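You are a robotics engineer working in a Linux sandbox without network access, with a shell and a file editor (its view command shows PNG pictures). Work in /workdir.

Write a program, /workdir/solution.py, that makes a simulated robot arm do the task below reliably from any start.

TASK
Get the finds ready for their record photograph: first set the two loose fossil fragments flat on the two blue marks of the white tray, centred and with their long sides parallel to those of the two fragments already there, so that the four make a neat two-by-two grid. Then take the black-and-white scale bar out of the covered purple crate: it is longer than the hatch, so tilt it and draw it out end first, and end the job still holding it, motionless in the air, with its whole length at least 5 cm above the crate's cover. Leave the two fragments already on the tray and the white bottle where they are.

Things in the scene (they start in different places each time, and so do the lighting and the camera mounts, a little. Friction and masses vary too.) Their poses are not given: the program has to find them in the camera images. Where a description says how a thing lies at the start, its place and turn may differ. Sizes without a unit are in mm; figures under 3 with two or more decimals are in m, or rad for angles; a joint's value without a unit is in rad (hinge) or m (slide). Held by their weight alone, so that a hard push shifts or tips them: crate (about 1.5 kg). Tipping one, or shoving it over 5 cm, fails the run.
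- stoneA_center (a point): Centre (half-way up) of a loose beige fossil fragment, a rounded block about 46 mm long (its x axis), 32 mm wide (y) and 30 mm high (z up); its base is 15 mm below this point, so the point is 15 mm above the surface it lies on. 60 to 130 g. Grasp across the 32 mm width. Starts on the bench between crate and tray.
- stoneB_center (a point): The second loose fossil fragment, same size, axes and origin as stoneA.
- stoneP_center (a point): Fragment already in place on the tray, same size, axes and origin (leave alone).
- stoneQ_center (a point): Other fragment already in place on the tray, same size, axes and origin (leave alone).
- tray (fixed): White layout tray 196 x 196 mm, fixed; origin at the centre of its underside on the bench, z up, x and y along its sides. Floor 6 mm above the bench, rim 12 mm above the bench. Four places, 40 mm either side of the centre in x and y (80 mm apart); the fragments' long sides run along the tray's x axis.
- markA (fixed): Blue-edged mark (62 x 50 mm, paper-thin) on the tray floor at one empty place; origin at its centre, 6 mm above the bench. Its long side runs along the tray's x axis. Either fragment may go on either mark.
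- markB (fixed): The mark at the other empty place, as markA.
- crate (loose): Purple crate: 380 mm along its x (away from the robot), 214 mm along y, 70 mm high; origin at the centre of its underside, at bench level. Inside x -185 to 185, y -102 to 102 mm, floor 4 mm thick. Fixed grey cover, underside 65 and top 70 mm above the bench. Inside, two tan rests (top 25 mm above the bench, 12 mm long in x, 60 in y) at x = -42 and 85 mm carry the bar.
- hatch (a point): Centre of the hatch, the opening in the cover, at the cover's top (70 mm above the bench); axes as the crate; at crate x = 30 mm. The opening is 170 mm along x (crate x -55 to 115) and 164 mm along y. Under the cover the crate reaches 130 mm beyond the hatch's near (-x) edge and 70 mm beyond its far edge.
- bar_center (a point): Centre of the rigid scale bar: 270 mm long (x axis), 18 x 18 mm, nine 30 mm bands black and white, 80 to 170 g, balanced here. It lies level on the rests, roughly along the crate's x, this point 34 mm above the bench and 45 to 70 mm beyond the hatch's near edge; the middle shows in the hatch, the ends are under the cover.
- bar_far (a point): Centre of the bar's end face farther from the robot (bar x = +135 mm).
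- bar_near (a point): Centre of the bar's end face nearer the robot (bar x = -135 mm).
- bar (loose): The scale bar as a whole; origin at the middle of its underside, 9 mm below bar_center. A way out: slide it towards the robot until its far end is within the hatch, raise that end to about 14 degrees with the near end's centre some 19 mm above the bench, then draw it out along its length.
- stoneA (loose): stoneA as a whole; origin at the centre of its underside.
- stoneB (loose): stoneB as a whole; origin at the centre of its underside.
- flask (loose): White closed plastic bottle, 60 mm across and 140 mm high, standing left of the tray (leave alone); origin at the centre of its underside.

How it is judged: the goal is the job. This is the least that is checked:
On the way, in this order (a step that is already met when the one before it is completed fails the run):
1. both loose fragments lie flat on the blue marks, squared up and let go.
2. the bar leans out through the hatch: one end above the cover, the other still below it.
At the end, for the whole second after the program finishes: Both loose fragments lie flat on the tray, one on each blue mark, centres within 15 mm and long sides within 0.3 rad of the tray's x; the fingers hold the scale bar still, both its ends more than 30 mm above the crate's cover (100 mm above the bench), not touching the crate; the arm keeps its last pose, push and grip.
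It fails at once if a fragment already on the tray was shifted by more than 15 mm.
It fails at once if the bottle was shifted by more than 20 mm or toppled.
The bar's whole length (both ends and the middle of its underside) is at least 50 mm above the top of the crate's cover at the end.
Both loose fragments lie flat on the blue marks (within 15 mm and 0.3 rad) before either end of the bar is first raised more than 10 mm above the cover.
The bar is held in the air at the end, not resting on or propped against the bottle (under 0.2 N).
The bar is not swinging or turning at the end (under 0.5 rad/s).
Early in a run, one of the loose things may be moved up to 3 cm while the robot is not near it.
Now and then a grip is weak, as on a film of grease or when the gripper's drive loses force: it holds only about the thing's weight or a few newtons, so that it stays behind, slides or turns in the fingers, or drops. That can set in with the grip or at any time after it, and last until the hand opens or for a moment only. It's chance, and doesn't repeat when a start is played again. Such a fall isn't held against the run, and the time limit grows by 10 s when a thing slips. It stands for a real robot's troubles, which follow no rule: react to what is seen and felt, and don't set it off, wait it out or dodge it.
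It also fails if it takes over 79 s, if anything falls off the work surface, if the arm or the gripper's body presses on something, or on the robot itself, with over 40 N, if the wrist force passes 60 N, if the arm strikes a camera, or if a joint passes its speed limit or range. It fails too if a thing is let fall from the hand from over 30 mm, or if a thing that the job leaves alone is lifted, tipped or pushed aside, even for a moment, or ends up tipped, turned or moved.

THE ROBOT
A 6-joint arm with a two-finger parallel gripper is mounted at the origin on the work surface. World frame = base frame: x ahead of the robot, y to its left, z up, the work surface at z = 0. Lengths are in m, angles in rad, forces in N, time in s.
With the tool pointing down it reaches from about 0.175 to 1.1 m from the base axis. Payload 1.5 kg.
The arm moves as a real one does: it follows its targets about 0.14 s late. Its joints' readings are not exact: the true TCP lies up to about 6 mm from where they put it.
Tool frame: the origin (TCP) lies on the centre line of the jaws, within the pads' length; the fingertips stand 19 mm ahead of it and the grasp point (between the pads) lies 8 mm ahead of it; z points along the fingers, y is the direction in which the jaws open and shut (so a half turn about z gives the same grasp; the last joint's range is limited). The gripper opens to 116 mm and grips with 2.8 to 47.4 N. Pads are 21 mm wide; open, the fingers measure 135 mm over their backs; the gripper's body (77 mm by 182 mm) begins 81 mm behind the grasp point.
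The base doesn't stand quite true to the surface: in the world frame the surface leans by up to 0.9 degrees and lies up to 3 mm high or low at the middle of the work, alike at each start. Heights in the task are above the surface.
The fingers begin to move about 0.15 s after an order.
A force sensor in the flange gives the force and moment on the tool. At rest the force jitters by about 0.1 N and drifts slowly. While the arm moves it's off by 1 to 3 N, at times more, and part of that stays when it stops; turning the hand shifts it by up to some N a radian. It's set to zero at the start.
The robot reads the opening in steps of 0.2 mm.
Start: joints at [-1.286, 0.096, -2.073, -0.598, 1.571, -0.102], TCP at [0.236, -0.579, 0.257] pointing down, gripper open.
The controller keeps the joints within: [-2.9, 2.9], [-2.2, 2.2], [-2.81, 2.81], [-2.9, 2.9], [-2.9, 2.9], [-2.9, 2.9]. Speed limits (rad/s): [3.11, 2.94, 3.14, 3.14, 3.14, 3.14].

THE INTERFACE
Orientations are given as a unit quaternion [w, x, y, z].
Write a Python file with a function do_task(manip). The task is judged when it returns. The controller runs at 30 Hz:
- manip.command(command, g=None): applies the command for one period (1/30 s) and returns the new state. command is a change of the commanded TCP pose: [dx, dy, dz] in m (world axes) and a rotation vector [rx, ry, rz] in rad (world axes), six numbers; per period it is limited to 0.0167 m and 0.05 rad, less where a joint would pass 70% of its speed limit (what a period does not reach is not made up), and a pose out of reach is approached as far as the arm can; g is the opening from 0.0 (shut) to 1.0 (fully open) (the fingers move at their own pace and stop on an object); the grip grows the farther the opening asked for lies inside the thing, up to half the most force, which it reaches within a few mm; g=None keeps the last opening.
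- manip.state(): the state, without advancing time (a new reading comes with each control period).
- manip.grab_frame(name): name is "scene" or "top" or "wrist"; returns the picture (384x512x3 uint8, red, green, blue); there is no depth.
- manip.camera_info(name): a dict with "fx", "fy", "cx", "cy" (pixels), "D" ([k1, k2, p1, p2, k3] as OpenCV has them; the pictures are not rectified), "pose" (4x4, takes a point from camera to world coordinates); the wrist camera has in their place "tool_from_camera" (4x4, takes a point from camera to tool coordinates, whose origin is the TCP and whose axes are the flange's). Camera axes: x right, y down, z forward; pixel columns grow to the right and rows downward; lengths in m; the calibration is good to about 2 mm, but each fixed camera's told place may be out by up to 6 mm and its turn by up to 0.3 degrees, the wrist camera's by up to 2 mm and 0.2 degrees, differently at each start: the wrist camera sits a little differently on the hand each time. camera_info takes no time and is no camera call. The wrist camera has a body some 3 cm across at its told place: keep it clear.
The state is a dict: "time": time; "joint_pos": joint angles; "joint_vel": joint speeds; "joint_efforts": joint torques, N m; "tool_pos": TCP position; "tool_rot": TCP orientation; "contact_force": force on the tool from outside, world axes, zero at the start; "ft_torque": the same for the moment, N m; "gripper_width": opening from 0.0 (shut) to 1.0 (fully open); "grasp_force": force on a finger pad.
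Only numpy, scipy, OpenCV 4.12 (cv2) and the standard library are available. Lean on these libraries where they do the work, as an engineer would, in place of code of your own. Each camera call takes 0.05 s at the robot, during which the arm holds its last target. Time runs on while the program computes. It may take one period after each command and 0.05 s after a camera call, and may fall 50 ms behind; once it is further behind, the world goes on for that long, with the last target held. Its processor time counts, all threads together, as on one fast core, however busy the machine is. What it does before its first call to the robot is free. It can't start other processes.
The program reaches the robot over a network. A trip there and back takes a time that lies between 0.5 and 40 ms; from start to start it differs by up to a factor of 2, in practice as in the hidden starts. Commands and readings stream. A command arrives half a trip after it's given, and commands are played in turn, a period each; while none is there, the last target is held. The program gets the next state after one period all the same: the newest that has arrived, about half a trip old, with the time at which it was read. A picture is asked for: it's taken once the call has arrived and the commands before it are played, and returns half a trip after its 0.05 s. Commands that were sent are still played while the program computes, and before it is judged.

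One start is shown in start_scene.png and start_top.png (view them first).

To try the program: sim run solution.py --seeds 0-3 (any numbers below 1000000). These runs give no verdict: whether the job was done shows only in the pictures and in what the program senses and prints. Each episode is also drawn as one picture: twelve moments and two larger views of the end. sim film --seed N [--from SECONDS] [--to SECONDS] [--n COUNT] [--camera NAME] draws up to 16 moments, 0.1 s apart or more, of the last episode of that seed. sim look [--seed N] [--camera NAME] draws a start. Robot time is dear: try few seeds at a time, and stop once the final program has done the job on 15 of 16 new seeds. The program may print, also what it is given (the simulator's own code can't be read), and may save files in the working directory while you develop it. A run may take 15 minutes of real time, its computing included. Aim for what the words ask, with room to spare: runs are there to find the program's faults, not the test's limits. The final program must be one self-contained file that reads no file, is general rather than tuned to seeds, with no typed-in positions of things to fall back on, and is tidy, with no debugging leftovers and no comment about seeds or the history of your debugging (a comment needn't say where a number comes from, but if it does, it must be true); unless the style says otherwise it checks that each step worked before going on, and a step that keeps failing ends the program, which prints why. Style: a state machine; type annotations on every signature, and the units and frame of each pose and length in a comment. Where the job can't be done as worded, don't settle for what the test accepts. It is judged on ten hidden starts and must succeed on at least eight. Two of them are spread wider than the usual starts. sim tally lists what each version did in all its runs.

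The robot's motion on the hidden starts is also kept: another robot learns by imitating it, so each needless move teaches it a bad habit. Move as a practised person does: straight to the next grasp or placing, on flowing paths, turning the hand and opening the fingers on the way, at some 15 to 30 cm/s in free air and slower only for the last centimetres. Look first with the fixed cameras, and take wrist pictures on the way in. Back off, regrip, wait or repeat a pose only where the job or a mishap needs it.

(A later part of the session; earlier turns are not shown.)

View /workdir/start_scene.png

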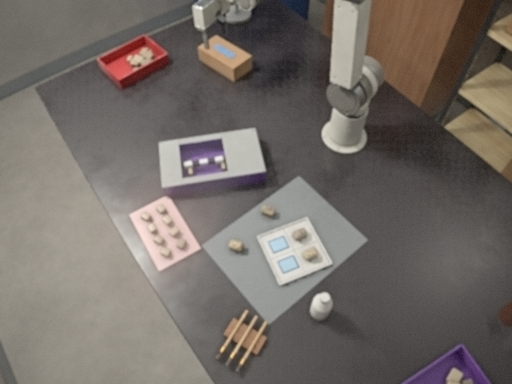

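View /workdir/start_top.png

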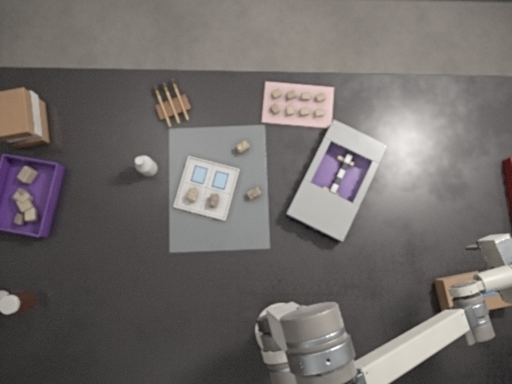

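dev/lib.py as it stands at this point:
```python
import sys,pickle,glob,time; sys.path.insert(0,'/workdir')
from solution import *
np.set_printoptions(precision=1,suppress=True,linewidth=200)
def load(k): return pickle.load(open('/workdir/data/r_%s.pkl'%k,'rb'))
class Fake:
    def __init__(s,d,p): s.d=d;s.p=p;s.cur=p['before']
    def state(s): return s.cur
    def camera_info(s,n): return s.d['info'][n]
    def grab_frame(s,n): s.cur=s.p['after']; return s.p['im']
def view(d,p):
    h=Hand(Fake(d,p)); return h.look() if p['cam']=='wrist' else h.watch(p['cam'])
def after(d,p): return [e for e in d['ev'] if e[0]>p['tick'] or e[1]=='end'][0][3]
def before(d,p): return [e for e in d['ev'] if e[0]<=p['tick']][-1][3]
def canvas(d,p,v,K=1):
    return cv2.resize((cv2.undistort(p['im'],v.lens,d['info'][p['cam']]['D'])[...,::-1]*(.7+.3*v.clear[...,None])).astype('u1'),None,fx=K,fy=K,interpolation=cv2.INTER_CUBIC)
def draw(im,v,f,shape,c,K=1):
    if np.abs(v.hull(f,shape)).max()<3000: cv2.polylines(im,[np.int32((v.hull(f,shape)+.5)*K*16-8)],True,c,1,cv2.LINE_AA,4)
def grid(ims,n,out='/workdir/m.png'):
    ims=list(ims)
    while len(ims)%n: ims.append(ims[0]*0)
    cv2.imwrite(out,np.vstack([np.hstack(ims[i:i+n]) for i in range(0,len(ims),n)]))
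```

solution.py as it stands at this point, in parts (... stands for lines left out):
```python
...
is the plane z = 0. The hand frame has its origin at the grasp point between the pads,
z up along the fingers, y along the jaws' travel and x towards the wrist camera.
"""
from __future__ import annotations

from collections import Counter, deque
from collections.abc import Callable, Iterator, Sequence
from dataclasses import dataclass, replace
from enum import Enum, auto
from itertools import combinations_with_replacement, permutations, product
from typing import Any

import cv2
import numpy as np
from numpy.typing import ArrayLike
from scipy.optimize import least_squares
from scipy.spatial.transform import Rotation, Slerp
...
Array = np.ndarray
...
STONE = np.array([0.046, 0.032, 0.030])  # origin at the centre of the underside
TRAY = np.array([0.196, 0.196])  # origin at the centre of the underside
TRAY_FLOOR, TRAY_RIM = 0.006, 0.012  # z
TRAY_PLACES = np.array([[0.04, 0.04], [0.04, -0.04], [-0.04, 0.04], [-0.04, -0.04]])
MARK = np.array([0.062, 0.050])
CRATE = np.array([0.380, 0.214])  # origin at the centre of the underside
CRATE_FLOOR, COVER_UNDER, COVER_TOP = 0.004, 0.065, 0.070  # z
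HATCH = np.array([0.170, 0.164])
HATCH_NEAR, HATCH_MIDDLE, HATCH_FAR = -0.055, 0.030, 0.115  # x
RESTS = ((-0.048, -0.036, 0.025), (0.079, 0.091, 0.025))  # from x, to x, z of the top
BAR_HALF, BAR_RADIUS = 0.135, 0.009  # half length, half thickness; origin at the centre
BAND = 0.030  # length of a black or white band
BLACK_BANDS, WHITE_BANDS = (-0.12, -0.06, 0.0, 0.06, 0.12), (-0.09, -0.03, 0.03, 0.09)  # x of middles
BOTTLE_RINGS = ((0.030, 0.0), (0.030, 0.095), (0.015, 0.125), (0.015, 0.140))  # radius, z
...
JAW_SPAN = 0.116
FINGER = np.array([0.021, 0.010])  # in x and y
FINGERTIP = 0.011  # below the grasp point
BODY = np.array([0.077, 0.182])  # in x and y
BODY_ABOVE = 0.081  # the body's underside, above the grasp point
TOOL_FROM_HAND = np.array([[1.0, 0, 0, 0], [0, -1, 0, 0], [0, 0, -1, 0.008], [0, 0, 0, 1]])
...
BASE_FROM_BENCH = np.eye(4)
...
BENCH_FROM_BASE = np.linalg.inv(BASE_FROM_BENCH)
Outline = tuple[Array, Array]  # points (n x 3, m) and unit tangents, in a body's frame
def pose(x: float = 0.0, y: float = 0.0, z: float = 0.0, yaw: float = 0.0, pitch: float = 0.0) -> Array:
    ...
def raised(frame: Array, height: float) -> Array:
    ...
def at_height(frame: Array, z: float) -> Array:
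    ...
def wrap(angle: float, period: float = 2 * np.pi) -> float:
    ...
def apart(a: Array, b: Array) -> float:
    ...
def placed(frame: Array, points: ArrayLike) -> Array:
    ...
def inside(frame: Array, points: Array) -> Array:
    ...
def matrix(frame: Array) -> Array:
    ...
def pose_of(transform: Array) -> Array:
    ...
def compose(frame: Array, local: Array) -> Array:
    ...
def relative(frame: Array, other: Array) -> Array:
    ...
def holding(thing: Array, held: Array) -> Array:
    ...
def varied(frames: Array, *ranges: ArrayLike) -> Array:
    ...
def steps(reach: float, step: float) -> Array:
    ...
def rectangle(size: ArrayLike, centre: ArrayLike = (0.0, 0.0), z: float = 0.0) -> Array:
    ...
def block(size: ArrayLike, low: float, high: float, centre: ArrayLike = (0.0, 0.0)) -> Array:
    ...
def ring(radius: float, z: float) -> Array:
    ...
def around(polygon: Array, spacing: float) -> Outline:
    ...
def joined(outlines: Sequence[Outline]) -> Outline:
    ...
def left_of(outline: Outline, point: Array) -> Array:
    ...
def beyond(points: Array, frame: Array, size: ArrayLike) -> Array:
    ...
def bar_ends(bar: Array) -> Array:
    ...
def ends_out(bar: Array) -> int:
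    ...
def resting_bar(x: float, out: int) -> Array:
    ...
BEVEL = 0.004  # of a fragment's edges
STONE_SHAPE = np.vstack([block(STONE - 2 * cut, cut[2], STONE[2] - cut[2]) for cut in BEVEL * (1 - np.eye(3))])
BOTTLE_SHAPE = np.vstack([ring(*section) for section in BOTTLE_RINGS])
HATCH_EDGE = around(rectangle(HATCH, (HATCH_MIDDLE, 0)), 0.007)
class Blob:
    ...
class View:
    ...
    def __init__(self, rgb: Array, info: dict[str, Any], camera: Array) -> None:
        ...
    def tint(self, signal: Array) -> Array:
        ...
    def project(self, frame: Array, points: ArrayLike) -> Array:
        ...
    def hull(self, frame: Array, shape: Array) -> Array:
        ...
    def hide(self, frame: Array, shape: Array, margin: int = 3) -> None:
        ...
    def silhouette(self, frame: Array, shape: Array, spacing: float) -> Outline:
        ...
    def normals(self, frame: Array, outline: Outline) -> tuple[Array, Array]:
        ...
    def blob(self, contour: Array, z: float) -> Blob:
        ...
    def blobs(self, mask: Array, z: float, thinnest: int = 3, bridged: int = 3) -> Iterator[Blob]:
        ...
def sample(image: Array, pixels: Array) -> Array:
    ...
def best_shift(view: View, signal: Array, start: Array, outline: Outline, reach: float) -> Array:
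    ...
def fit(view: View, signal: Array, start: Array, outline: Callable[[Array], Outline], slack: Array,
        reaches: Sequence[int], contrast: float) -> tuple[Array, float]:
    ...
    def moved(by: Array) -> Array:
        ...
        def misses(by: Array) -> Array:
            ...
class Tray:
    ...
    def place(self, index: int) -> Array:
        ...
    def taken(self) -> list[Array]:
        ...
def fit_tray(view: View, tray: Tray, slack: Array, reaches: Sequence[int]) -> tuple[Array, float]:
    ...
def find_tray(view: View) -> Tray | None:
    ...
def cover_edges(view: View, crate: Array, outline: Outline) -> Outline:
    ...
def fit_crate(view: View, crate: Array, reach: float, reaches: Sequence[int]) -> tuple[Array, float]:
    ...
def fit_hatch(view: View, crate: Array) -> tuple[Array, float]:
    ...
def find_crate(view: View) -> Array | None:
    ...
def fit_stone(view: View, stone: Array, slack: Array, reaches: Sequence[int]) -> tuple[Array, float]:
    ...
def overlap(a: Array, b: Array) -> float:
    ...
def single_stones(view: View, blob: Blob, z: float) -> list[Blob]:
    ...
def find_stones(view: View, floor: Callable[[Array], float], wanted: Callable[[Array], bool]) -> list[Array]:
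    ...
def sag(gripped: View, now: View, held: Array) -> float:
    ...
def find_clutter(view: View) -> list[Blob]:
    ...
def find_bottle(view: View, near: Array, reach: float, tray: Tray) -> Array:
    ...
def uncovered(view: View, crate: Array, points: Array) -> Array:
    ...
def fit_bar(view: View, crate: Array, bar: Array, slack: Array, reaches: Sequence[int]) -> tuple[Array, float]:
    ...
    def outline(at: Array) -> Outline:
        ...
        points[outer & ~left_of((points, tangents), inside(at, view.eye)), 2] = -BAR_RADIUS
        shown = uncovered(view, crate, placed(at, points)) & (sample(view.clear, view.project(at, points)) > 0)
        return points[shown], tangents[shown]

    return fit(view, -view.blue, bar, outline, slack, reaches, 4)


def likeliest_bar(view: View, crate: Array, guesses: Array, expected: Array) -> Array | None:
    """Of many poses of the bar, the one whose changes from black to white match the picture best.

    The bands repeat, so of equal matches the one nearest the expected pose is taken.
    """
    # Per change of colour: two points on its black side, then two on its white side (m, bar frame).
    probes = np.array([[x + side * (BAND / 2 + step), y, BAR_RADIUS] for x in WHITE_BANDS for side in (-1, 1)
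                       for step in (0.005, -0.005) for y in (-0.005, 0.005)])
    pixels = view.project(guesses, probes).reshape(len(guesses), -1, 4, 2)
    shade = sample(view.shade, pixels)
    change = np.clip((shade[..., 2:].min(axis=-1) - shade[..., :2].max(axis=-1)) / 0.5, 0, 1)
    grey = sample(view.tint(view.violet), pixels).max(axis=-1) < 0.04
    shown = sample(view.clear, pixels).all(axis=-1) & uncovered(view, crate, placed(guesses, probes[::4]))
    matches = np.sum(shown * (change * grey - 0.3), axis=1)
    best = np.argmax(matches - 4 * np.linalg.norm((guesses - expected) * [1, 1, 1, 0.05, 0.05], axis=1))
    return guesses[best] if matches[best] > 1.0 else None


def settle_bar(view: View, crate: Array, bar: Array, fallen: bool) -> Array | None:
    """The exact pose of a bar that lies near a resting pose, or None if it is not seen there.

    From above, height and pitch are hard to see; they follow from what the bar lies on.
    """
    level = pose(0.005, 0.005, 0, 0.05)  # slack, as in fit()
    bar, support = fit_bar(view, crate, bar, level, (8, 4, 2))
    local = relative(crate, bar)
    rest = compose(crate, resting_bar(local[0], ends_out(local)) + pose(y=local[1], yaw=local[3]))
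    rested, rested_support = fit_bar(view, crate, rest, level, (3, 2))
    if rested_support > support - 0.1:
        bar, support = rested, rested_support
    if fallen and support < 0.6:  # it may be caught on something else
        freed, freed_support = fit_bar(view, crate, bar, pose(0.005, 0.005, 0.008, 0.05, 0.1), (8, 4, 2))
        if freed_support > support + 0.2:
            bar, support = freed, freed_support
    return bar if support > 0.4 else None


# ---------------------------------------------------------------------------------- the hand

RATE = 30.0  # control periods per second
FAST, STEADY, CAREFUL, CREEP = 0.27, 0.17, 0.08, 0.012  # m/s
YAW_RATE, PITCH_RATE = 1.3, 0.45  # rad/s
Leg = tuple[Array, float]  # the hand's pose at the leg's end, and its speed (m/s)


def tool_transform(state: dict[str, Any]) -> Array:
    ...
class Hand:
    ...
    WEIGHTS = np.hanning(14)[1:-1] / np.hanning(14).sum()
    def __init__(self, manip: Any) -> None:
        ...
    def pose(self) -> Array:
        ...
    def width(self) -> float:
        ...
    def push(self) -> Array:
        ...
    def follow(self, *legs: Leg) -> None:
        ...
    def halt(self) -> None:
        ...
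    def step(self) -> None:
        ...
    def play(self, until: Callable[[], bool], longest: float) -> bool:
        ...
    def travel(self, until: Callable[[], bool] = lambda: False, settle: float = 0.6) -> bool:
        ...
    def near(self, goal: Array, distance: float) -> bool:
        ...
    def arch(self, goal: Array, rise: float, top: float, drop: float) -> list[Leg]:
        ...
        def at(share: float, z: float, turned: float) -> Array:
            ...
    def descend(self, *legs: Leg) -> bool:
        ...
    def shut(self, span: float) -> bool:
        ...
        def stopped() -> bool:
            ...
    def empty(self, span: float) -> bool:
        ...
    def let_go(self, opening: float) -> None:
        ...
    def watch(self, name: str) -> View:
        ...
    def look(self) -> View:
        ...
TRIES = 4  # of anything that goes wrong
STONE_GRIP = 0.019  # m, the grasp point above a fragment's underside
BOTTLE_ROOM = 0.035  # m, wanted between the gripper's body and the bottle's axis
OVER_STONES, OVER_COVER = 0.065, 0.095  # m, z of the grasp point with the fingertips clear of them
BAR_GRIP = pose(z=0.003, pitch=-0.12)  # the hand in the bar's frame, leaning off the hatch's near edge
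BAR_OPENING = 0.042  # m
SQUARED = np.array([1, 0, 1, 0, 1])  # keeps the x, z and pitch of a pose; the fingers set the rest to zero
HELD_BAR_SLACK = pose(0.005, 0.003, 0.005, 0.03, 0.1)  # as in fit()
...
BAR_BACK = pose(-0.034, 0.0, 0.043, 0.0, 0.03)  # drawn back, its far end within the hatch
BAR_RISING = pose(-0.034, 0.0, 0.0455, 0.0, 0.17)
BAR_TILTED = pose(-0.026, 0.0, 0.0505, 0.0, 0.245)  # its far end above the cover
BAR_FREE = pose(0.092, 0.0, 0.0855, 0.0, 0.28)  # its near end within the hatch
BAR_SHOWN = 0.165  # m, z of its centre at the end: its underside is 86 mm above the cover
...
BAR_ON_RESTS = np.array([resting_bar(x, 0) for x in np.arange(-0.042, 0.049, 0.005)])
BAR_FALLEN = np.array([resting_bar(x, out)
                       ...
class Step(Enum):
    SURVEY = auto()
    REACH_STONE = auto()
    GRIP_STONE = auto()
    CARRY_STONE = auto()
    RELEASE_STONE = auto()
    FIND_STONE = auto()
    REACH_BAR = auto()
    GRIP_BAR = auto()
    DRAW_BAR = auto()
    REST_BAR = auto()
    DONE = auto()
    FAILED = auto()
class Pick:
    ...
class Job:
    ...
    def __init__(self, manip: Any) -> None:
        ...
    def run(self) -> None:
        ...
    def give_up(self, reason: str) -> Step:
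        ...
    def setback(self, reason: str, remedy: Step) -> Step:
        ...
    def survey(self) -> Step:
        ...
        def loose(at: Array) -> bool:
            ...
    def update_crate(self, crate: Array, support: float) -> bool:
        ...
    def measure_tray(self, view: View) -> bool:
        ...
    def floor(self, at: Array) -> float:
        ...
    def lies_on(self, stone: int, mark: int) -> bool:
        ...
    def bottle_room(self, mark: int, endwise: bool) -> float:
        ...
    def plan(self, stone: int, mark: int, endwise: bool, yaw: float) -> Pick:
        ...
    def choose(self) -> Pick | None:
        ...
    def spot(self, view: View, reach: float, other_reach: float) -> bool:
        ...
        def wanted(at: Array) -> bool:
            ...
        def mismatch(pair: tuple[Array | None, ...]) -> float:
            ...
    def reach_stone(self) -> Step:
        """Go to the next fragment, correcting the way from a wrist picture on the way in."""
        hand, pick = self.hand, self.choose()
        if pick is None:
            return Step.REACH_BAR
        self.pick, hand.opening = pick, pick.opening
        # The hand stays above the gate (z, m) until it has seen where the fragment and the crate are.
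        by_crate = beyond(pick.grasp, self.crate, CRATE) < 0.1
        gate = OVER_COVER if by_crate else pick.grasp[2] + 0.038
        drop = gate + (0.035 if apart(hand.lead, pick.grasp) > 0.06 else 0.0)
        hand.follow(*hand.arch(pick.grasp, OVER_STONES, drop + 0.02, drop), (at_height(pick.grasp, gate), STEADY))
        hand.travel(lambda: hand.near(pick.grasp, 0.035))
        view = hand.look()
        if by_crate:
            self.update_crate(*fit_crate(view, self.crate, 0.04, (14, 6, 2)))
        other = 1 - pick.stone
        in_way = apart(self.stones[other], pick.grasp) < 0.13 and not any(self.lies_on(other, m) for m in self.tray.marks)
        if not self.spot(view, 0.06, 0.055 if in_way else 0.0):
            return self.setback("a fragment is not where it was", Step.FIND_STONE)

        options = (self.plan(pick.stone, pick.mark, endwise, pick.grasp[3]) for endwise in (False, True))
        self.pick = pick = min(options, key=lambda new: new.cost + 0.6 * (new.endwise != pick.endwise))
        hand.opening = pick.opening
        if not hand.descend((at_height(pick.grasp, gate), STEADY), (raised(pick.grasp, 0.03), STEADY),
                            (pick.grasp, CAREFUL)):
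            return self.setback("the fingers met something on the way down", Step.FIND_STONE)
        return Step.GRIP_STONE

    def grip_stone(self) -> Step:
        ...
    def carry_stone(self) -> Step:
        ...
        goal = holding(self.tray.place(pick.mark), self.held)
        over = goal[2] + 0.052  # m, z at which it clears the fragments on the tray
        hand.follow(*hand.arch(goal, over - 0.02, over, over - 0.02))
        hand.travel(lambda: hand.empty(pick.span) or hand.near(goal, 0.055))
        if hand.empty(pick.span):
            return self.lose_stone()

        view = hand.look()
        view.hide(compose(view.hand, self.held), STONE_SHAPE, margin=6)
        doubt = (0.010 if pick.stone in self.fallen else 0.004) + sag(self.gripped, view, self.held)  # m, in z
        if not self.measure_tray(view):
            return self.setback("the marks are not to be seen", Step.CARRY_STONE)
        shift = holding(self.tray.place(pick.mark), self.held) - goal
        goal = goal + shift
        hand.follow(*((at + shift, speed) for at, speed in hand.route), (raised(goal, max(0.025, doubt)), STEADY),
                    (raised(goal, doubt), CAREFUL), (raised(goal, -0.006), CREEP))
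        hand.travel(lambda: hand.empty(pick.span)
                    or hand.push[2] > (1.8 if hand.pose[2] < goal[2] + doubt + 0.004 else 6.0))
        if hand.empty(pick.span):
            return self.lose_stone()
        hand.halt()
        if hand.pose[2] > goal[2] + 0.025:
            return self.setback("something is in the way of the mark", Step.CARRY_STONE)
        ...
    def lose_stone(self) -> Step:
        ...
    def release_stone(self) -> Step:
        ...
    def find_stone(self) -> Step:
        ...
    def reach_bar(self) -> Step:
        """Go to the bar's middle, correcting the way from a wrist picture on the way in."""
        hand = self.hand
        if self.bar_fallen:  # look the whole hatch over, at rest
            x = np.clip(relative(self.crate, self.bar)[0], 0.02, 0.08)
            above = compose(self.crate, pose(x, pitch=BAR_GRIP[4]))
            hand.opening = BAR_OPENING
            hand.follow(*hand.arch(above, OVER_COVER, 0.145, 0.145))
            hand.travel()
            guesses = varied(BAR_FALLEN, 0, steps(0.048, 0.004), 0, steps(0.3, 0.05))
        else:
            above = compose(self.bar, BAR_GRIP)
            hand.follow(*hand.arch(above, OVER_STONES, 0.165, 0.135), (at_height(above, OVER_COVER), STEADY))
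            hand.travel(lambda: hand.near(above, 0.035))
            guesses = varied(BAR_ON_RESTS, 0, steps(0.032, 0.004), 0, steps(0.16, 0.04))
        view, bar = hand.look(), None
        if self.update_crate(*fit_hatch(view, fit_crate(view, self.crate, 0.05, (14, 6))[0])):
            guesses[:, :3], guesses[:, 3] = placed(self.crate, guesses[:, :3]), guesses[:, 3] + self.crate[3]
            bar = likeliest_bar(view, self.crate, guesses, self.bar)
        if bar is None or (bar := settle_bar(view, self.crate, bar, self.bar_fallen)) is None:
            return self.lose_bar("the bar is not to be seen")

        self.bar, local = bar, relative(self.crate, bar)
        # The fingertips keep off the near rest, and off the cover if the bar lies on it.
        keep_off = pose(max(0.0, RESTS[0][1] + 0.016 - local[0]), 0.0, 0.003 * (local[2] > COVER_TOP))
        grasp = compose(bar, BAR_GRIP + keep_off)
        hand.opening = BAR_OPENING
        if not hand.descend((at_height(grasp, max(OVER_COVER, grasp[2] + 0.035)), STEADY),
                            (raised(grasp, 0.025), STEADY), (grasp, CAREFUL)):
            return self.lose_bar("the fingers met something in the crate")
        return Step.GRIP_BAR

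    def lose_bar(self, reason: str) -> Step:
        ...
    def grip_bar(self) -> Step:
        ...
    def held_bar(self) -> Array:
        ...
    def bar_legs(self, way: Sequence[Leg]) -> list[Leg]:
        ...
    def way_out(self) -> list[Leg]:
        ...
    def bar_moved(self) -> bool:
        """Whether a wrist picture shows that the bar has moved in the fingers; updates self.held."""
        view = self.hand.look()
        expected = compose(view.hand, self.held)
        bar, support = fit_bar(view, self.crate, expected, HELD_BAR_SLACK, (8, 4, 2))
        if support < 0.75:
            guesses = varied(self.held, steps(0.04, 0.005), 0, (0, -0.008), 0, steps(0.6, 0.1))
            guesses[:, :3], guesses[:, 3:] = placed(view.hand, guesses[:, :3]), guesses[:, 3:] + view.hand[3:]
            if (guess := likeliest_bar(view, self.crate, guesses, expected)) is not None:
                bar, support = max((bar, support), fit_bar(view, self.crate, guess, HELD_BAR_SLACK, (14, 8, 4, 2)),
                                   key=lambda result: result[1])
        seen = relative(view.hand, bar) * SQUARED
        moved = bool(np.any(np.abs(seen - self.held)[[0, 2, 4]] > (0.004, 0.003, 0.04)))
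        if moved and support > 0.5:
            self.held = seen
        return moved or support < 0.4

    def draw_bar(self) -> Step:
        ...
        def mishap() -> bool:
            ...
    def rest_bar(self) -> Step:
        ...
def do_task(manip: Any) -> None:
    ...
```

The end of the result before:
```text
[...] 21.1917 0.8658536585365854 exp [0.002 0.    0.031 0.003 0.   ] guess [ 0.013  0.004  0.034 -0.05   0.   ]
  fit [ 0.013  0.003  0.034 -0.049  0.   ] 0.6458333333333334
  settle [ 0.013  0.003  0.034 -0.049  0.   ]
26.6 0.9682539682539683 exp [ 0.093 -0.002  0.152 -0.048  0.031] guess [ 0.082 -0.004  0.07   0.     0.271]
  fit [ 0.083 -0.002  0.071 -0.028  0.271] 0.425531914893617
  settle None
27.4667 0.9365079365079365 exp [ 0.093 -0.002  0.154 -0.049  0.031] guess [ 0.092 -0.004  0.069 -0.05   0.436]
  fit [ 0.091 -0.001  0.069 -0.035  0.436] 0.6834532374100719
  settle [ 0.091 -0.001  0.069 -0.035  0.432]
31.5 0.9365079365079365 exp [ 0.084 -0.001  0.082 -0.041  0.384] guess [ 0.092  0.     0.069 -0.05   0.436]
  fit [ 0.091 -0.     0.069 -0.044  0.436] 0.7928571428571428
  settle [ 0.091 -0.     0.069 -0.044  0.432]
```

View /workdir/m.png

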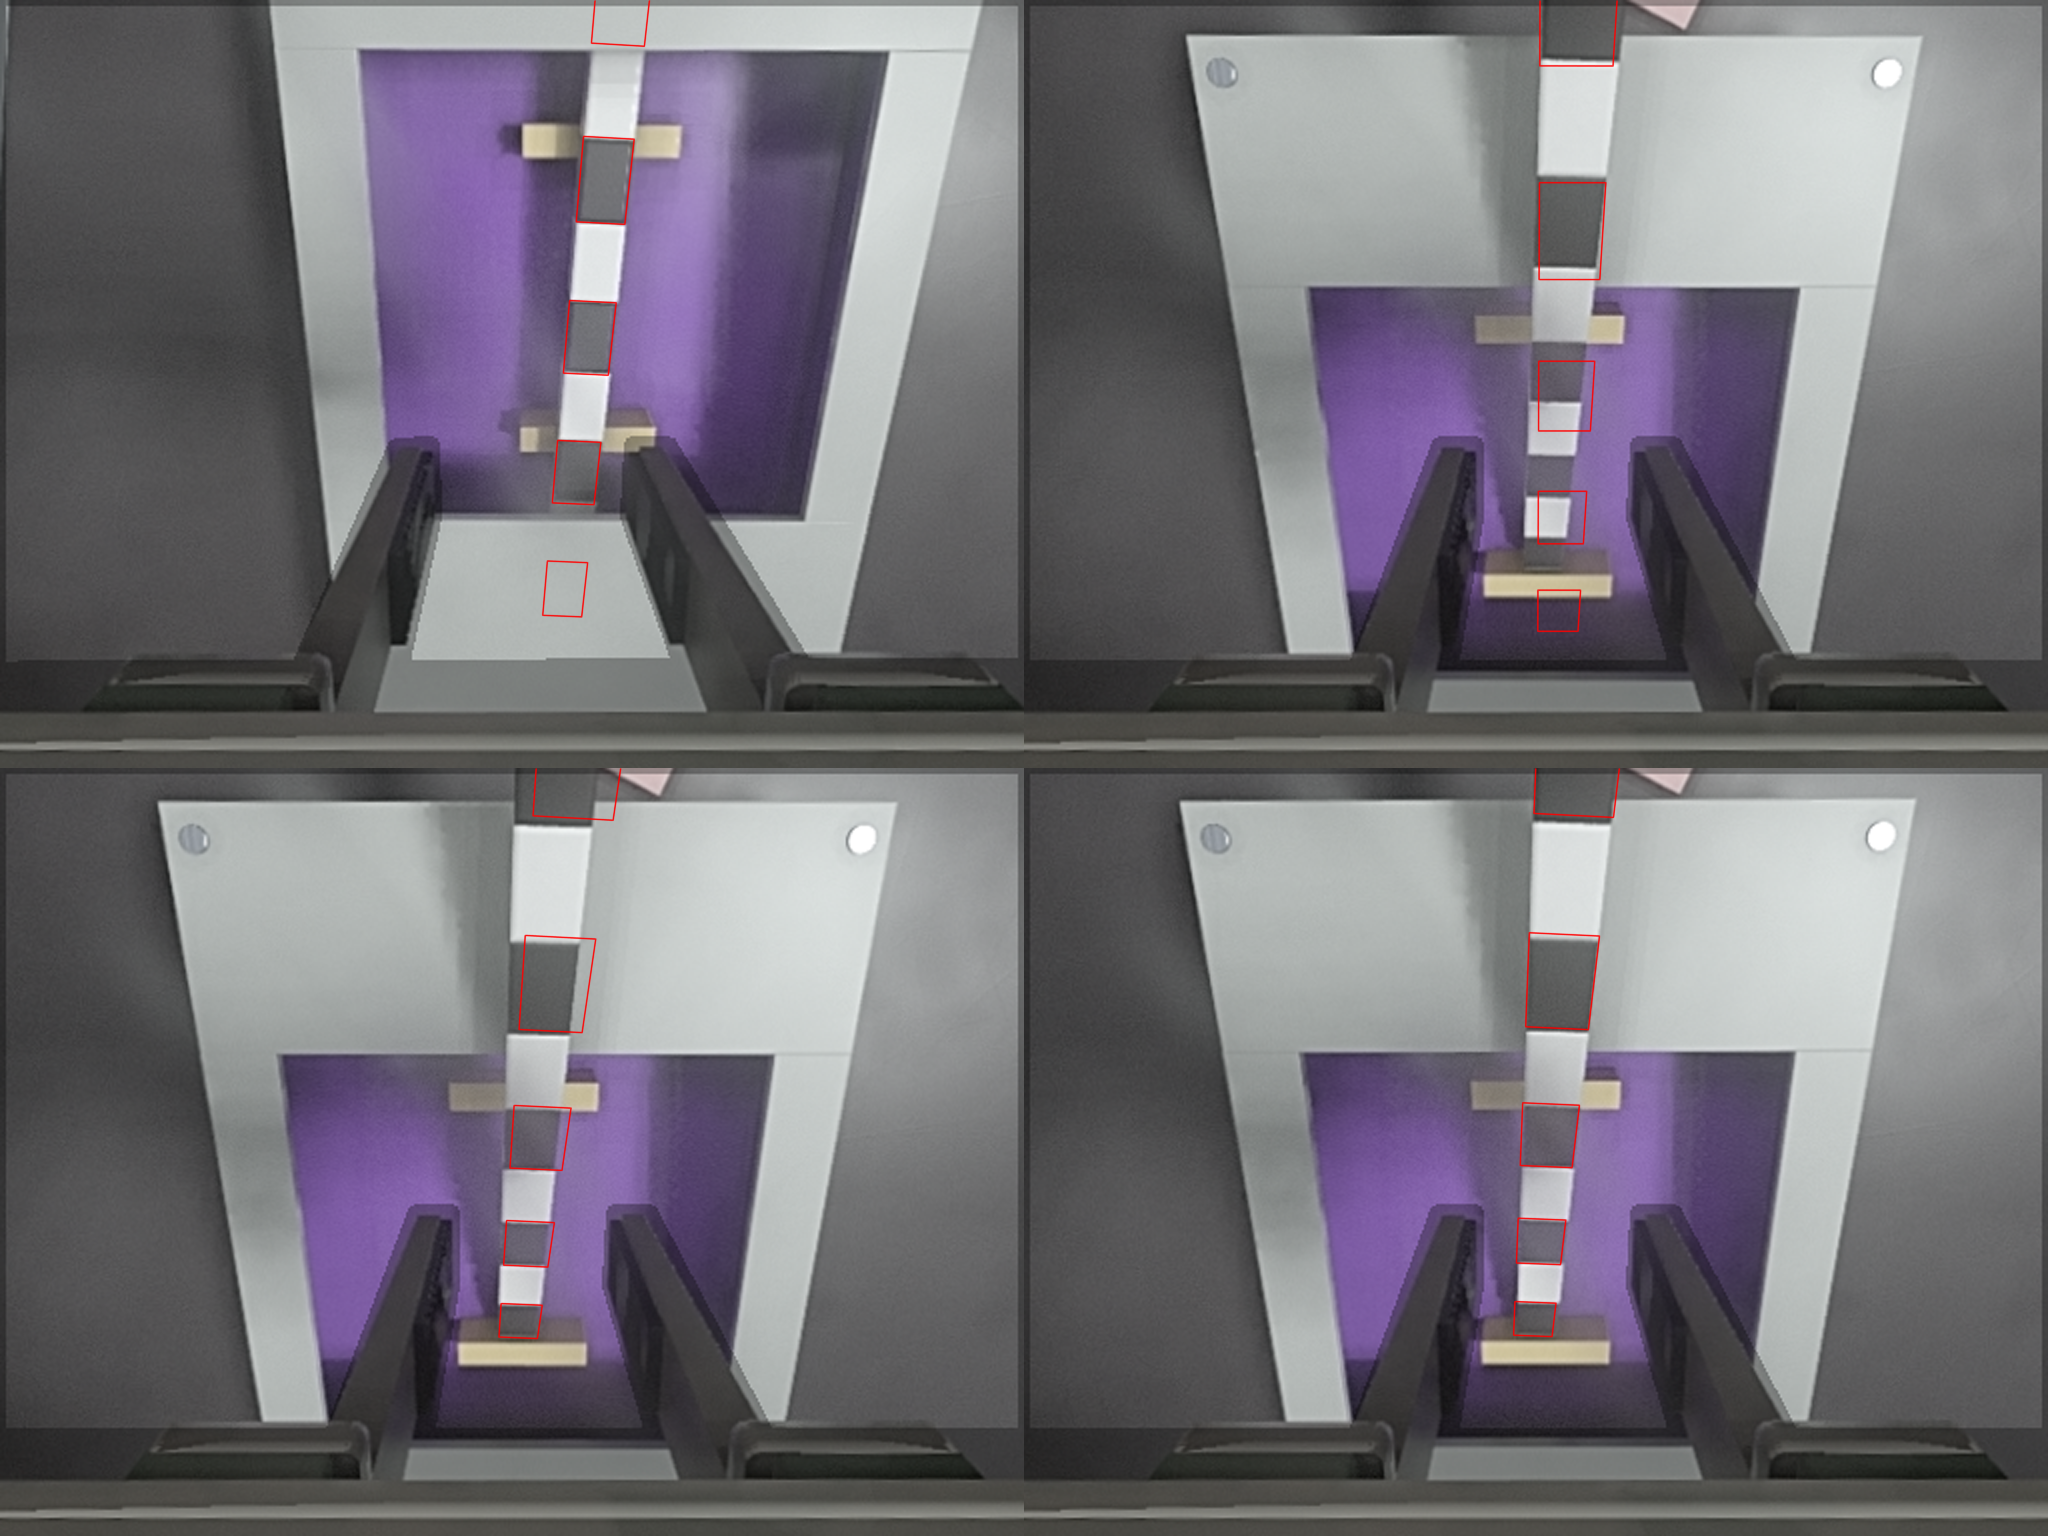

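```bash
cd /workdir && cat > /tmp/t2.py <<'E'
import sys; sys.path.insert(0,'/workdir/dev')
from lib import *
import os
np.set_printoptions(precision=3)
def scores(view,crate,guesses,Y,G):
    probes = np.array([[x + side * (BAND / 2 + step), y, BAR_RADIUS] for x in WHITE_BANDS for side in (-1, 1)
                       for step in (0.005, -0.005) for y in (-Y, Y)])
    pixels = view.project(guesses, probes).reshape(len(guesses), -1, 4, 2)
    shade = sample(view.shade, pixels)
    change = np.clip((shade[..., 2:].min(axis=-1) - shade[..., :2].max(axis=-1)) / 0.5, 0, 1)
    grey = sample(view.tint(view.violet), pixels).max(axis=-1) < G
    shown = sample(view.clear, pixels).all(axis=-1) & uncovered(view, crate, placed(guesses, probes[::4]))
    return np.sum(shown * (change * grey - 0.3), axis=1)
for f in sorted(glob.glob('data/r_*.pkl'),key=os.path.getmtime)[-7:]:
  k=f[7:15]; d=load(k)
  n=0
  for p in d['pics']:
    if p['tag']=='reach_bar':
        n+=1
        v=view(d,p); s=[e for e in d['ev'] if e[0]<p['tick']][-1][3]
        crate,sup=fit_hatch(v,fit_crate(v,s['crate'],0.05,(14,6))[0])
        g0=varied(BAR_FALLEN,0,steps(.048,.004),0,steps(.3,.05)) if n>1 else varied(BAR_ON_RESTS, 0, steps(0.032, 0.004), 0, steps(0.16, 0.04))
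        g=g0.copy()
        g[:,:3],g[:,3]=placed(crate,g[:,:3]),g[:,3]+crate[3]
        print(k,n,p['before']['time'])
        for Y,G in((.005,.04),(.003,.04),(.002,.04)):
            m=scores(v,crate,g,Y,G); b=np.argmax(m- 4 * np.linalg.norm((g - s['bar']) * [1, 1, 1, 0.05, 0.05], axis=1))
            far=(np.abs(g0[:,0]-g0[b,0])>.012)|(np.abs(g0[:,4]-g0[b,4])>.06); b2=np.flatnonzero(far)[m[far].argmax()]
            print('   ',Y,g0[b],'%.2f'%m[b],'| rival',g0[b2],'%.2f'%m[b2])
E
python3 /tmp/t2.py
```

```text
2bc8ddf2 1 14.8083
    0.005 [0.008 0.    0.034 0.04  0.   ] 4.20 | rival [-0.007 -0.012  0.034  0.16   0.   ] -0.60
    0.003 [0.008 0.    0.034 0.    0.   ] 4.20 | rival [-0.007 -0.012  0.034  0.16   0.   ] -0.58
    0.002 [0.008 0.    0.034 0.    0.   ] 4.20 | rival [-0.007 -0.012  0.034  0.16   0.   ] -0.59
414a48d0 1 16.4
    0.005 [ 0.003 -0.004  0.034  0.     0.   ] 2.80 | rival [0.043 0.012 0.034 0.04  0.   ] -0.20
    0.003 [ 0.008 -0.008  0.034  0.     0.   ] 3.22 | rival [-0.017  0.008  0.034  0.04   0.   ] -0.20
    0.002 [ 0.003 -0.004  0.034  0.08   0.   ] 3.50 | rival [-0.017  0.008  0.034  0.08   0.   ] -0.20
414a48d0 2 20.175
    0.005 [ 0.003 -0.008  0.034  0.     0.   ] 4.20 | rival [ 0.007 -0.008  0.05   0.05   0.271] 3.02
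    0.003 [ 0.003 -0.008  0.034  0.     0.   ] 4.20 | rival [ 0.07  -0.004  0.075  0.05   0.327] 3.21
    0.002 [ 0.003 -0.008  0.034  0.     0.   ] 4.20 | rival [ 0.007 -0.008  0.05   0.     0.271] 3.34
4b8617a2 1 15.9083
    0.005 [ 0.003  0.     0.034 -0.04   0.   ] 3.50 | rival [-0.017  0.008  0.034  0.04   0.   ] -0.54
    0.003 [ 0.003  0.     0.034 -0.04   0.   ] 3.50 | rival [-0.017  0.02   0.034 -0.08   0.   ] -0.30
    0.002 [ 0.003  0.     0.034 -0.04   0.   ] 4.20 | rival [ 0.043  0.016  0.034 -0.12   0.   ] -0.00
ce82254c 1 16.9833
    0.005 [0.003 0.    0.034 0.    0.   ] 2.64 | rival [ 0.043  0.012  0.034 -0.16   0.   ] -0.49
    0.003 [0.003 0.    0.034 0.    0.   ] 3.39 | rival [ 0.043  0.012  0.034 -0.16   0.   ] -0.32
    0.002 [ 0.003  0.     0.034 -0.04   0.   ] 4.09 | rival [-0.017 -0.008  0.034 -0.04   0.   ] -0.20
ce82254c 2 22.175
    0.005 [-0.018  0.     0.046  0.     0.249] 2.50 | rival [-0.032  0.     0.034  0.     0.   ] 2.22
    0.003 [-0.032  0.     0.034 -0.05   0.   ] 2.58 | rival [-0.018 -0.004  0.046  0.05   0.249] 2.50
    0.002 [-0.032  0.     0.034 -0.05   0.   ] 2.65 | rival [0.037 0.    0.058 0.05  0.271] 2.55
a6f4f7a3 1 23.575
    0.005 [0.008 0.004 0.034 0.    0.   ] 4.16 | rival [-0.042  0.     0.034  0.04   0.   ] -0.99
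    0.003 [0.008 0.004 0.034 0.    0.   ] 4.15 | rival [-0.027  0.008  0.034  0.     0.   ] -1.00
    0.002 [0.008 0.008 0.034 0.04  0.   ] 4.16 | rival [ 0.043  0.008  0.034 -0.16   0.   ] -0.96
a6f4f7a3 2 29.1167
    0.005 [-0.013  0.     0.047  0.05   0.253] 4.20 | rival [0.042 0.004 0.059 0.05  0.271] 3.59
    0.003 [-0.013  0.004  0.047  0.     0.253] 4.20 | rival [0.042 0.    0.059 0.    0.271] 3.60
    0.002 [-0.013  0.004  0.047  0.     0.253] 4.20 | rival [0.042 0.    0.059 0.    0.271] 3.60
a6f4f7a3 3 34.1583
    0.005 [-0.017  0.     0.034  0.     0.   ] 4.20 | rival [0.043 0.    0.034 0.    0.   ] 4.20
    0.003 [-0.017  0.     0.034  0.     0.   ] 4.20 | rival [0.043 0.    0.034 0.    0.   ] 4.20
    0.002 [-0.017  0.     0.034  0.     0.   ] 4.20 | rival [ 0.043 -0.004  0.034  0.     0.   ] 4.20
c73088b1 1 21.1917
    0.005 [ 0.013  0.004  0.034 -0.04   0.   ] 3.50 | rival [-0.042  0.008  0.034 -0.04   0.   ] 1.81
    0.003 [ 0.013  0.     0.034 -0.04   0.   ] 3.69 | rival [-0.042  0.012  0.034 -0.08   0.   ] 2.15
    0.002 [ 0.013  0.     0.034 -0.04   0.   ] 3.74 | rival [-0.042  0.012  0.034 -0.12   0.   ] 2.52
c73088b1 2 26.6
    0.005 [ 0.082 -0.004  0.07   0.     0.271] 1.36 | rival [ 0.092 -0.004  0.069 -0.05   0.436] 1.29
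    0.003 [0.092 0.    0.069 0.    0.436] 2.51 | rival [ 0.137 -0.008  0.079 -0.1    0.   ] 2.20
    0.002 [0.092 0.    0.069 0.    0.436] 2.51 | rival [ 0.137 -0.008  0.079 -0.1    0.   ] 2.20
c73088b1 3 27.4667
    0.005 [ 0.092 -0.004  0.069 -0.05   0.436] 1.39 | rival [ 0.082 -0.004  0.07   0.     0.271] 1.37
    0.003 [ 0.137  0.     0.079 -0.05   0.   ] 2.20 | rival [ 0.092 -0.004  0.069 -0.05   0.436] 1.60
    0.002 [ 0.137  0.     0.079 -0.05   0.   ] 2.20 | rival [ 0.092 -0.004  0.069 -0.05   0.436] 1.60
c73088b1 4 31.5
    0.005 [ 0.092  0.     0.069 -0.05   0.436] 1.60 | rival [ 0.137 -0.004  0.079 -0.15   0.   ] 1.20
    0.003 [ 0.137  0.     0.079 -0.05   0.   ] 2.20 | rival [ 0.092 -0.004  0.069 -0.05   0.436] 1.60
    0.002 [ 0.092  0.     0.069 -0.05   0.436] 2.54 | rival [ 0.137 -0.008  0.079 -0.1    0.   ] 2.20
b252d22e 1 14.2333
    0.005 [-0.007 -0.004  0.034  0.04   0.   ] 3.54 | rival [ 0.008 -0.004  0.034  0.04   0.   ] -0.18
    0.003 [-0.007 -0.004  0.034  0.04   0.   ] 3.66 | rival [ 0.008 -0.004  0.034  0.     0.   ] -0.14
    0.002 [-0.007 -0.008  0.034  0.04   0.   ] 3.78 | rival [ 0.008 -0.004  0.034  0.     0.   ] -0.11
b252d22e 2 22.4333
    0.005 [ 0.03  -0.004  0.079  0.05   0.   ] 3.36 | rival [0.152 0.    0.079 0.05  0.   ] 2.46
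    0.003 [ 0.03  -0.004  0.079  0.05   0.   ] 3.34 | rival [0.152 0.    0.079 0.    0.   ] 2.47
    0.002 [ 0.03  -0.008  0.079  0.     0.   ] 3.38 | rival [ 0.152 -0.004  0.079 -0.05   0.   ] 2.46
```

```bash
cd /workdir && cp solution.py dev/solution_v9.py && cat > /tmp/e1.py <<'E'
exec(open('dev/ed.py').read())
rep('''def likeliest_bar(view: View, crate: Array, guesses: Array, expected: Array) -> Array | None:
    """Of many poses of the bar, the one whose changes from black to white match the picture best.

    The bands repeat, so of equal matches the one nearest the expected pose is taken.
    """''','''def likely_bars(view: View, crate: Array, guesses: Array, expected: Array, count: int) -> list[Array]:
    """Of many poses of the bar, up to `count` distinct ones whose black and white match the picture best.

    The bands repeat, so of equal matches the one nearest the expected pose comes first.
    """''')
rep("for y in (-0.005, 0.005)])","for y in (-0.003, 0.003)])")
between('''    best = np.argmax(matches - 4 *''','''def settle_bar''','''    scores = matches - 4 * np.linalg.norm((guesses - expected) * [1, 1, 1, 0.05, 0.05], axis=1)
    ranked, chosen = guesses[matches > 1.0][np.argsort(-scores[matches > 1.0])], []
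    while len(ranked) and len(chosen) < count:
        chosen.append(ranked[0])
        ranked = ranked[np.any(np.abs(ranked - ranked[0]) > pose(0.015, 0.015, 0.008, np.pi, 0.06), axis=1)]
    return chosen


''')
rep('''fallen: bool) -> Array | None:
    """The exact pose of a bar that lies near a resting pose, or None if it is not seen there.
''','''fallen: bool) -> tuple[Array, float]:
    """The exact pose of a bar that lies near a resting pose, and the fit's support.
''')
rep("    return bar if support > 0.4 else None\n","    return bar, support\n")
between('''        view, bar = hand.look(), None
''','''        self.bar, local = bar''','''        view = hand.look()
        if not self.update_crate(*fit_hatch(view, fit_crate(view, self.crate, 0.05, (14, 6))[0])):
            return self.lose_bar("the hatch is not to be seen")
        guesses[:, :3], guesses[:, 3] = placed(self.crate, guesses[:, :3]), guesses[:, 3] + self.crate[3]
        fits = [settle_bar(view, self.crate, guess, self.bar_fallen)
                for guess in likely_bars(view, self.crate, guesses, self.bar, 4 if self.bar_fallen else 1)]
        bar, support = max(fits, key=lambda found: found[1] - 2 * apart(found[0], self.bar), default=(self.bar, 0.0))
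        if support < 0.4:
            return self.lose_bar("the bar is not to be seen")

''')
rep("if (guess := likeliest_bar(view, self.crate, guesses, expected)) is not None:","for guess in likely_bars(view, self.crate, guesses, expected, 1):")
save()
E
cat dev/ed.py; python3 /tmp/e1.py; diff solution.py dev/solution_v9.py
cat > /tmp/t3.py <<'E'
import sys; sys.path.insert(0,'/workdir/dev')
from lib import *
import os
np.set_printoptions(precision=3)
for f in sorted(glob.glob('data/r_*.pkl'),key=os.path.getmtime)[-7:]:
  k=f[7:15]; d=load(k)
  n=0
  for p in d['pics']:
    if p['tag']=='reach_bar':
        n+=1
        v=view(d,p); s=[e for e in d['ev'] if e[0]<p['tick']][-1][3]
        crate,sup=fit_hatch(v,fit_crate(v,s['crate'],0.05,(14,6))[0])
        g=varied(BAR_FALLEN,0,steps(.048,.004),0,steps(.3,.05)) if n>1 else varied(BAR_ON_RESTS, 0, steps(0.032, 0.004), 0, steps(0.16, 0.04))
        g[:,:3],g[:,3]=placed(crate,g[:,:3]),g[:,3]+crate[3]
        t=time.process_time()
        L=likely_bars(v,crate,g,s['bar'],4 if n>1 else 1); t1=time.process_time()
        F=[settle_bar(v,crate,b,n>1) for b in L]
        print(k,n,'exp',relative(crate,s['bar']),'ms %.0f %.0f'%((t1-t)*1e3,(time.process_time()-t1)*1e3))
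        for b,su in F: print('    ',relative(crate,b),'%.2f %.2f'%(su,su-2*apart(b,s['bar'])))
E
python3 /tmp/t3.py
```

```text
s=open('/workdir/solution.py').read()
def rep(a,b):
    global s
    assert s.count(a)==1,(s.count(a),a); s=s.replace(a,b)
def between(a,b,new):
    global s
    assert s.count(a)==1,(s.count(a),a)
    i=s.index(a); j=s.index(b,i); s=s[:i]+new+s[j:]
def save(): open('/workdir/solution.py','w').write(s)
559,560c559,560
< def likely_bars(view: View, crate: Array, guesses: Array, expected: Array, count: int) -> list[Array]:
<     """Of many poses of the bar, up to `count` distinct ones whose black and white match the picture best.
---
> def likeliest_bar(view: View, crate: Array, guesses: Array, expected: Array) -> Array | None:
>     """Of many poses of the bar, the one whose changes from black to white match the picture best.
562c562
<     The bands repeat, so of equal matches the one nearest the expected pose comes first.
---
>     The bands repeat, so of equal matches the one nearest the expected pose is taken.
566c566
<                        for step in (0.005, -0.005) for y in (-0.003, 0.003)])
---
>                        for step in (0.005, -0.005) for y in (-0.005, 0.005)])
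573,578c573,574
<     scores = matches - 4 * np.linalg.norm((guesses - expected) * [1, 1, 1, 0.05, 0.05], axis=1)
<     ranked, chosen = guesses[matches > 1.0][np.argsort(-scores[matches > 1.0])], []
<     while len(ranked) and len(chosen) < count:
<         chosen.append(ranked[0])
<         ranked = ranked[np.any(np.abs(ranked - ranked[0]) > pose(0.015, 0.015, 0.008, np.pi, 0.06), axis=1)]
<     return chosen
---
>     best = np.argmax(matches - 4 * np.linalg.norm((guesses - expected) * [1, 1, 1, 0.05, 0.05], axis=1))
>     return guesses[best] if matches[best] > 1.0 else None
581,582c577,578
< def settle_bar(view: View, crate: Array, bar: Array, fallen: bool) -> tuple[Array, float]:
<     """The exact pose of a bar that lies near a resting pose, and the fit's support.
---
> def settle_bar(view: View, crate: Array, bar: Array, fallen: bool) -> Array | None:
>     """The exact pose of a bar that lies near a resting pose, or None if it is not seen there.
597c593
<     return bar, support
---
>     return bar if support > 0.4 else None
1100,1107c1096,1100
<         view = hand.look()
<         if not self.update_crate(*fit_hatch(view, fit_crate(view, self.crate, 0.05, (14, 6))[0])):
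<             return self.lose_bar("the hatch is not to be seen")
<         guesses[:, :3], guesses[:, 3] = placed(self.crate, guesses[:, :3]), guesses[:, 3] + self.crate[3]
<         fits = [settle_bar(view, self.crate, guess, self.bar_fallen)
<                 for guess in likely_bars(view, self.crate, guesses, self.bar, 4 if self.bar_fallen else 1)]
<         bar, support = max(fits, key=lambda found: found[1] - 2 * apart(found[0], self.bar), default=(self.bar, 0.0))
<         if support < 0.4:
---
>         view, bar = hand.look(), None
>         if self.update_crate(*fit_hatch(view, fit_crate(view, self.crate, 0.05, (14, 6))[0])):
>             guesses[:, :3], guesses[:, 3] = placed(self.crate, guesses[:, :3]), guesses[:, 3] + self.crate[3]
>             bar = likeliest_bar(view, self.crate, guesses, self.bar)
>         if bar is None or (bar := settle_bar(view, self.crate, bar, self.bar_fallen)) is None:
1173c1166
<             for guess in likely_bars(view, self.crate, guesses, expected, 1):
---
>             if (guess := likeliest_bar(view, self.crate, guesses, expected)) is not None:
2bc8ddf2 1 exp [0.002 0.001 0.032 0.005 0.   ] ms 13 15
     [0.008 0.001 0.034 0.036 0.   ] 0.70 0.69
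414a48d0 1 exp [ 0.002  0.036  0.034 -0.005  0.   ] ms 12 15
     [ 0.004 -0.012  0.034  0.017  0.   ] 0.62 0.52
414a48d0 2 exp [ 0.001 -0.008  0.036  0.017 -0.001] ms 153 112
     [-0.    -0.008  0.034  0.019  0.   ] 0.81 0.80
     [-0.    -0.008  0.034  0.019  0.006] 0.80 0.79
     [ 0.06  -0.007  0.035  0.019  0.007] 0.79 0.67
     [ 0.068 -0.005  0.067  0.038  0.266] 0.48 0.35
4b8617a2 1 exp [-0.001  0.009  0.035  0.003  0.   ] ms 12 16
     [ 0.006 -0.004  0.034 -0.031  0.   ] 0.82 0.79
ce82254c 1 exp [0.005 0.008 0.033 0.004 0.   ] ms 13 16
     [ 0.002 -0.001  0.034  0.006  0.   ] 0.83 0.81
ce82254c 2 exp [-0.034 -0.003  0.036  0.007  0.   ] ms 119 85
     [-0.033 -0.003  0.034  0.013  0.   ] 0.82 0.82
     [-0.03  -0.003  0.037  0.016  0.066] 0.83 0.83
     [ 0.037 -0.001  0.058  0.03   0.271] 0.55 0.40
     [ 0.027 -0.002  0.034  0.013  0.   ] 0.84 0.72
a6f4f7a3 1 exp [0.001 0.003 0.031 0.002 0.   ] ms 14 17
     [0.01  0.003 0.034 0.025 0.   ] 0.83 0.82
a6f4f7a3 2 exp [0.069 0.004 0.063 0.025 0.276] ms 122 80
     [-0.015  0.001  0.046  0.027  0.249] 0.78 0.61
     [0.042 0.003 0.059 0.026 0.271] 0.63 0.57
     [-0.016  0.001  0.045  0.027  0.263] 0.85 0.68
     [0.025 0.001 0.034 0.022 0.   ] 0.54 0.45
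a6f4f7a3 3 exp [ 0.009 -0.001  0.06   0.023  0.26 ] ms 119 83
     [-0.017  0.     0.034  0.014  0.   ] 0.70 0.65
     [0.043 0.001 0.034 0.014 0.   ] 0.70 0.63
     [-0.017 -0.002  0.032  0.034  0.016] 0.68 0.62
     [0.043 0.001 0.034 0.016 0.022] 0.71 0.64
c73088b1 1 exp [0.002 0.    0.031 0.003 0.   ] ms 11 14
     [ 0.013  0.003  0.034 -0.049  0.   ] 0.65 0.62
c73088b1 2 exp [ 0.093 -0.002  0.152 -0.048  0.031] ms 124 64
     [ 0.091 -0.001  0.069 -0.036  0.432] 0.66 0.66
     [ 0.137 -0.004  0.079 -0.08   0.   ] 0.40 0.31
     [ 0.079 -0.001  0.066 -0.027  0.428] 0.36 0.33
c73088b1 3 exp [ 0.093 -0.002  0.154 -0.049  0.031] ms 123 70
     [ 0.137 -0.004  0.079 -0.083  0.   ] 0.40 0.31
     [ 0.091 -0.001  0.069 -0.035  0.432] 0.68 0.68
     [ 0.083 -0.002  0.071 -0.027  0.271] 0.44 0.42
c73088b1 4 exp [ 0.084 -0.001  0.082 -0.041  0.384] ms 126 71
     [ 0.138 -0.003  0.079 -0.092  0.   ] 0.39 0.28
     [ 0.091 -0.     0.069 -0.044  0.432] 0.77 0.76
     [ 0.079  0.001  0.065 -0.049  0.419] 0.26 0.25
b252d22e 1 exp [ 0.012 -0.     0.03   0.005  0.   ] ms 14 14
     [-0.004 -0.003  0.034  0.022  0.   ] 0.93 0.90
b252d22e 2 exp [ 0.03  -0.004  0.076  0.023  0.002] ms 122 81
     [ 0.031 -0.004  0.079  0.024  0.   ] 0.65 0.65
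     [ 0.15  -0.001  0.079  0.023  0.   ] 0.86 0.62
     [ 0.032 -0.004  0.056  0.026  0.271] 0.45 0.44
     [ 0.098 -0.003  0.072  0.058  0.454] 0.27 0.14
```

```bash
cd /workdir && cat > /tmp/e2.py <<'E'
exec(open('dev/ed.py').read())
between('def likely_bars(','''    # Per change of colour''','''def likely_bars(view: View, crate: Array, guesses: Array, expected: Array) -> Iterator[tuple[Array, float]]:
    """Of many poses of the bar, distinct ones whose black and white match the picture, and their scores.

    The best comes first. The bands repeat, so of equal matches that is the one nearest the expected pose.
    """
''')
between('''    ranked, chosen =''','''def settle_bar''','''    left = np.flatnonzero(matches > 1.0)
    while len(left):
        best = left[np.argmax(scores[left])]
        yield guesses[best], float(scores[best])
        left = left[np.any(np.abs(guesses[left] - guesses[best]) > pose(0.015, 0.015, 0.008, np.pi, 0.06), axis=1)]


''')
rep('''# ---------------------------------------------------------------------------------- the hand
''','''def find_bar(view: View, crate: Array, guesses: Array, expected: Array, fallen: bool) -> Array | None:
    """The pose of a bar that lies near one of many resting poses (crate frame), or None if it is not seen."""
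    guesses = np.column_stack([placed(crate, guesses[:, :3]), guesses[:, 3:] + crate[3:]])
    best, best_score = None, -np.inf
    for guess, score in islice(likely_bars(view, crate, guesses, expected), 4 if fallen else 1):
        bar, support = settle_bar(view, crate, guess, fallen)
        if support > 0.4 and score + 4 * support > best_score:
            best, best_score = bar, score + 4 * support
    return best


# ---------------------------------------------------------------------------------- the hand
''')
between('''        guesses[:, :3], guesses[:, 3] = placed(self.crate''','''            return self.lose_bar("the bar is not to''','''        bar = find_bar(view, self.crate, guesses, self.bar, self.bar_fallen)
        if bar is None:
''')
rep("for guess in likely_bars(view, self.crate, guesses, expected, 1):","for guess, _ in islice(likely_bars(view, self.crate, guesses, expected), 1):")
rep("combinations_with_replacement, permutations","combinations_with_replacement, islice, permutations")
rep('''        in_way = apart(self.stones[other], pick.grasp) < 0.13 and not any(self.lies_on(other, m) for m in self.tray.marks)
''','''        laid = any(self.lies_on(other, mark) for mark in self.tray.marks)
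        in_way = not laid and apart(self.stones[other], pick.grasp) < 0.13
''')
save()
E
python3 /tmp/e2.py; cat > /tmp/t3.py <<'E'
import sys; sys.path.insert(0,'/workdir/dev')
from lib import *
import os
np.set_printoptions(precision=3)
for f in sorted(glob.glob('data/r_*.pkl'),key=os.path.getmtime):
  k=f[7:15]; d=load(k)
  n=0
  for p in d['pics']:
    if p.get('tag')=='reach_bar':
        n+=1
        v=view(d,p); s=[e for e in d['ev'] if e[0]<p['tick']][-1][3]
        crate,sup=fit_hatch(v,fit_crate(v,s['crate'],0.05,(14,6))[0])
        g=varied(BAR_FALLEN,0,steps(.048,.004),0,steps(.3,.05)) if n>1 else varied(BAR_ON_RESTS, 0, steps(0.032, 0.004), 0, steps(0.16, 0.04))
        b=find_bar(v,crate,g,s['bar'],n>1)
        print(k,n,'sup %.2f'%sup,'exp',relative(crate,s['bar']),None if b is None else relative(crate,b))
E
python3 /tmp/t3.py; awk 'length>120{print FILENAME": "FNR": "length}' solution.py; python3 -m pyflakes solution.py 2>&1 | head
```

```text
7478b23b 1 sup 0.97 exp [0.005 0.004 0.035 0.001 0.   ] [-0.002 -0.002  0.034 -0.008  0.   ]
c63bb72d 1 sup 0.97 exp [0.003 0.002 0.036 0.003 0.   ] [0.011 0.004 0.034 0.016 0.   ]
e100c000 1 sup 0.94 exp [0.004 0.007 0.031 0.007 0.   ] [-0.006  0.007  0.034 -0.008  0.   ]
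6df487a2 1 sup 0.97 exp [ 0.004  0.001  0.037 -0.001  0.   ] [0.004 0.003 0.034 0.011 0.   ]
2bc8ddf2 1 sup 0.80 exp [0.002 0.001 0.032 0.005 0.   ] [0.008 0.001 0.034 0.036 0.   ]
414a48d0 1 sup 0.97 exp [ 0.002  0.036  0.034 -0.005  0.   ] [ 0.004 -0.012  0.034  0.017  0.   ]
414a48d0 2 sup 0.83 exp [ 0.001 -0.008  0.036  0.017 -0.001] [-0.    -0.008  0.034  0.019  0.   ]
4b8617a2 1 sup 0.95 exp [-0.001  0.009  0.035  0.003  0.   ] [ 0.006 -0.004  0.034 -0.031  0.   ]
ce82254c 1 sup 0.96 exp [0.005 0.008 0.033 0.004 0.   ] [ 0.002 -0.001  0.034  0.006  0.   ]
ce82254c 2 sup 0.99 exp [-0.034 -0.003  0.036  0.007  0.   ] [-0.033 -0.003  0.034  0.013  0.   ]
a6f4f7a3 1 sup 0.95 exp [0.001 0.003 0.031 0.002 0.   ] [0.01  0.003 0.034 0.025 0.   ]
a6f4f7a3 2 sup 0.94 exp [0.069 0.004 0.063 0.025 0.276] [-0.015  0.001  0.046  0.027  0.249]
a6f4f7a3 3 sup 0.93 exp [ 0.009 -0.001  0.06   0.023  0.26 ] [-0.017  0.     0.034  0.014  0.   ]
c73088b1 1 sup 0.87 exp [0.002 0.    0.031 0.003 0.   ] [ 0.013  0.003  0.034 -0.049  0.   ]
c73088b1 2 sup 0.97 exp [ 0.093 -0.002  0.152 -0.048  0.031] [ 0.091 -0.001  0.069 -0.036  0.432]
c73088b1 3 sup 0.94 exp [ 0.093 -0.002  0.154 -0.049  0.031] [ 0.091 -0.001  0.069 -0.035  0.432]
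c73088b1 4 sup 0.94 exp [ 0.084 -0.001  0.082 -0.041  0.384] [ 0.091 -0.     0.069 -0.044  0.432]
b252d22e 1 sup 0.95 exp [ 0.012 -0.     0.03   0.005  0.   ] [-0.004 -0.003  0.034  0.022  0.   ]
b252d22e 2 sup 0.94 exp [ 0.03  -0.004  0.076  0.023  0.002] [ 0.031 -0.004  0.079  0.024  0.   ]
```

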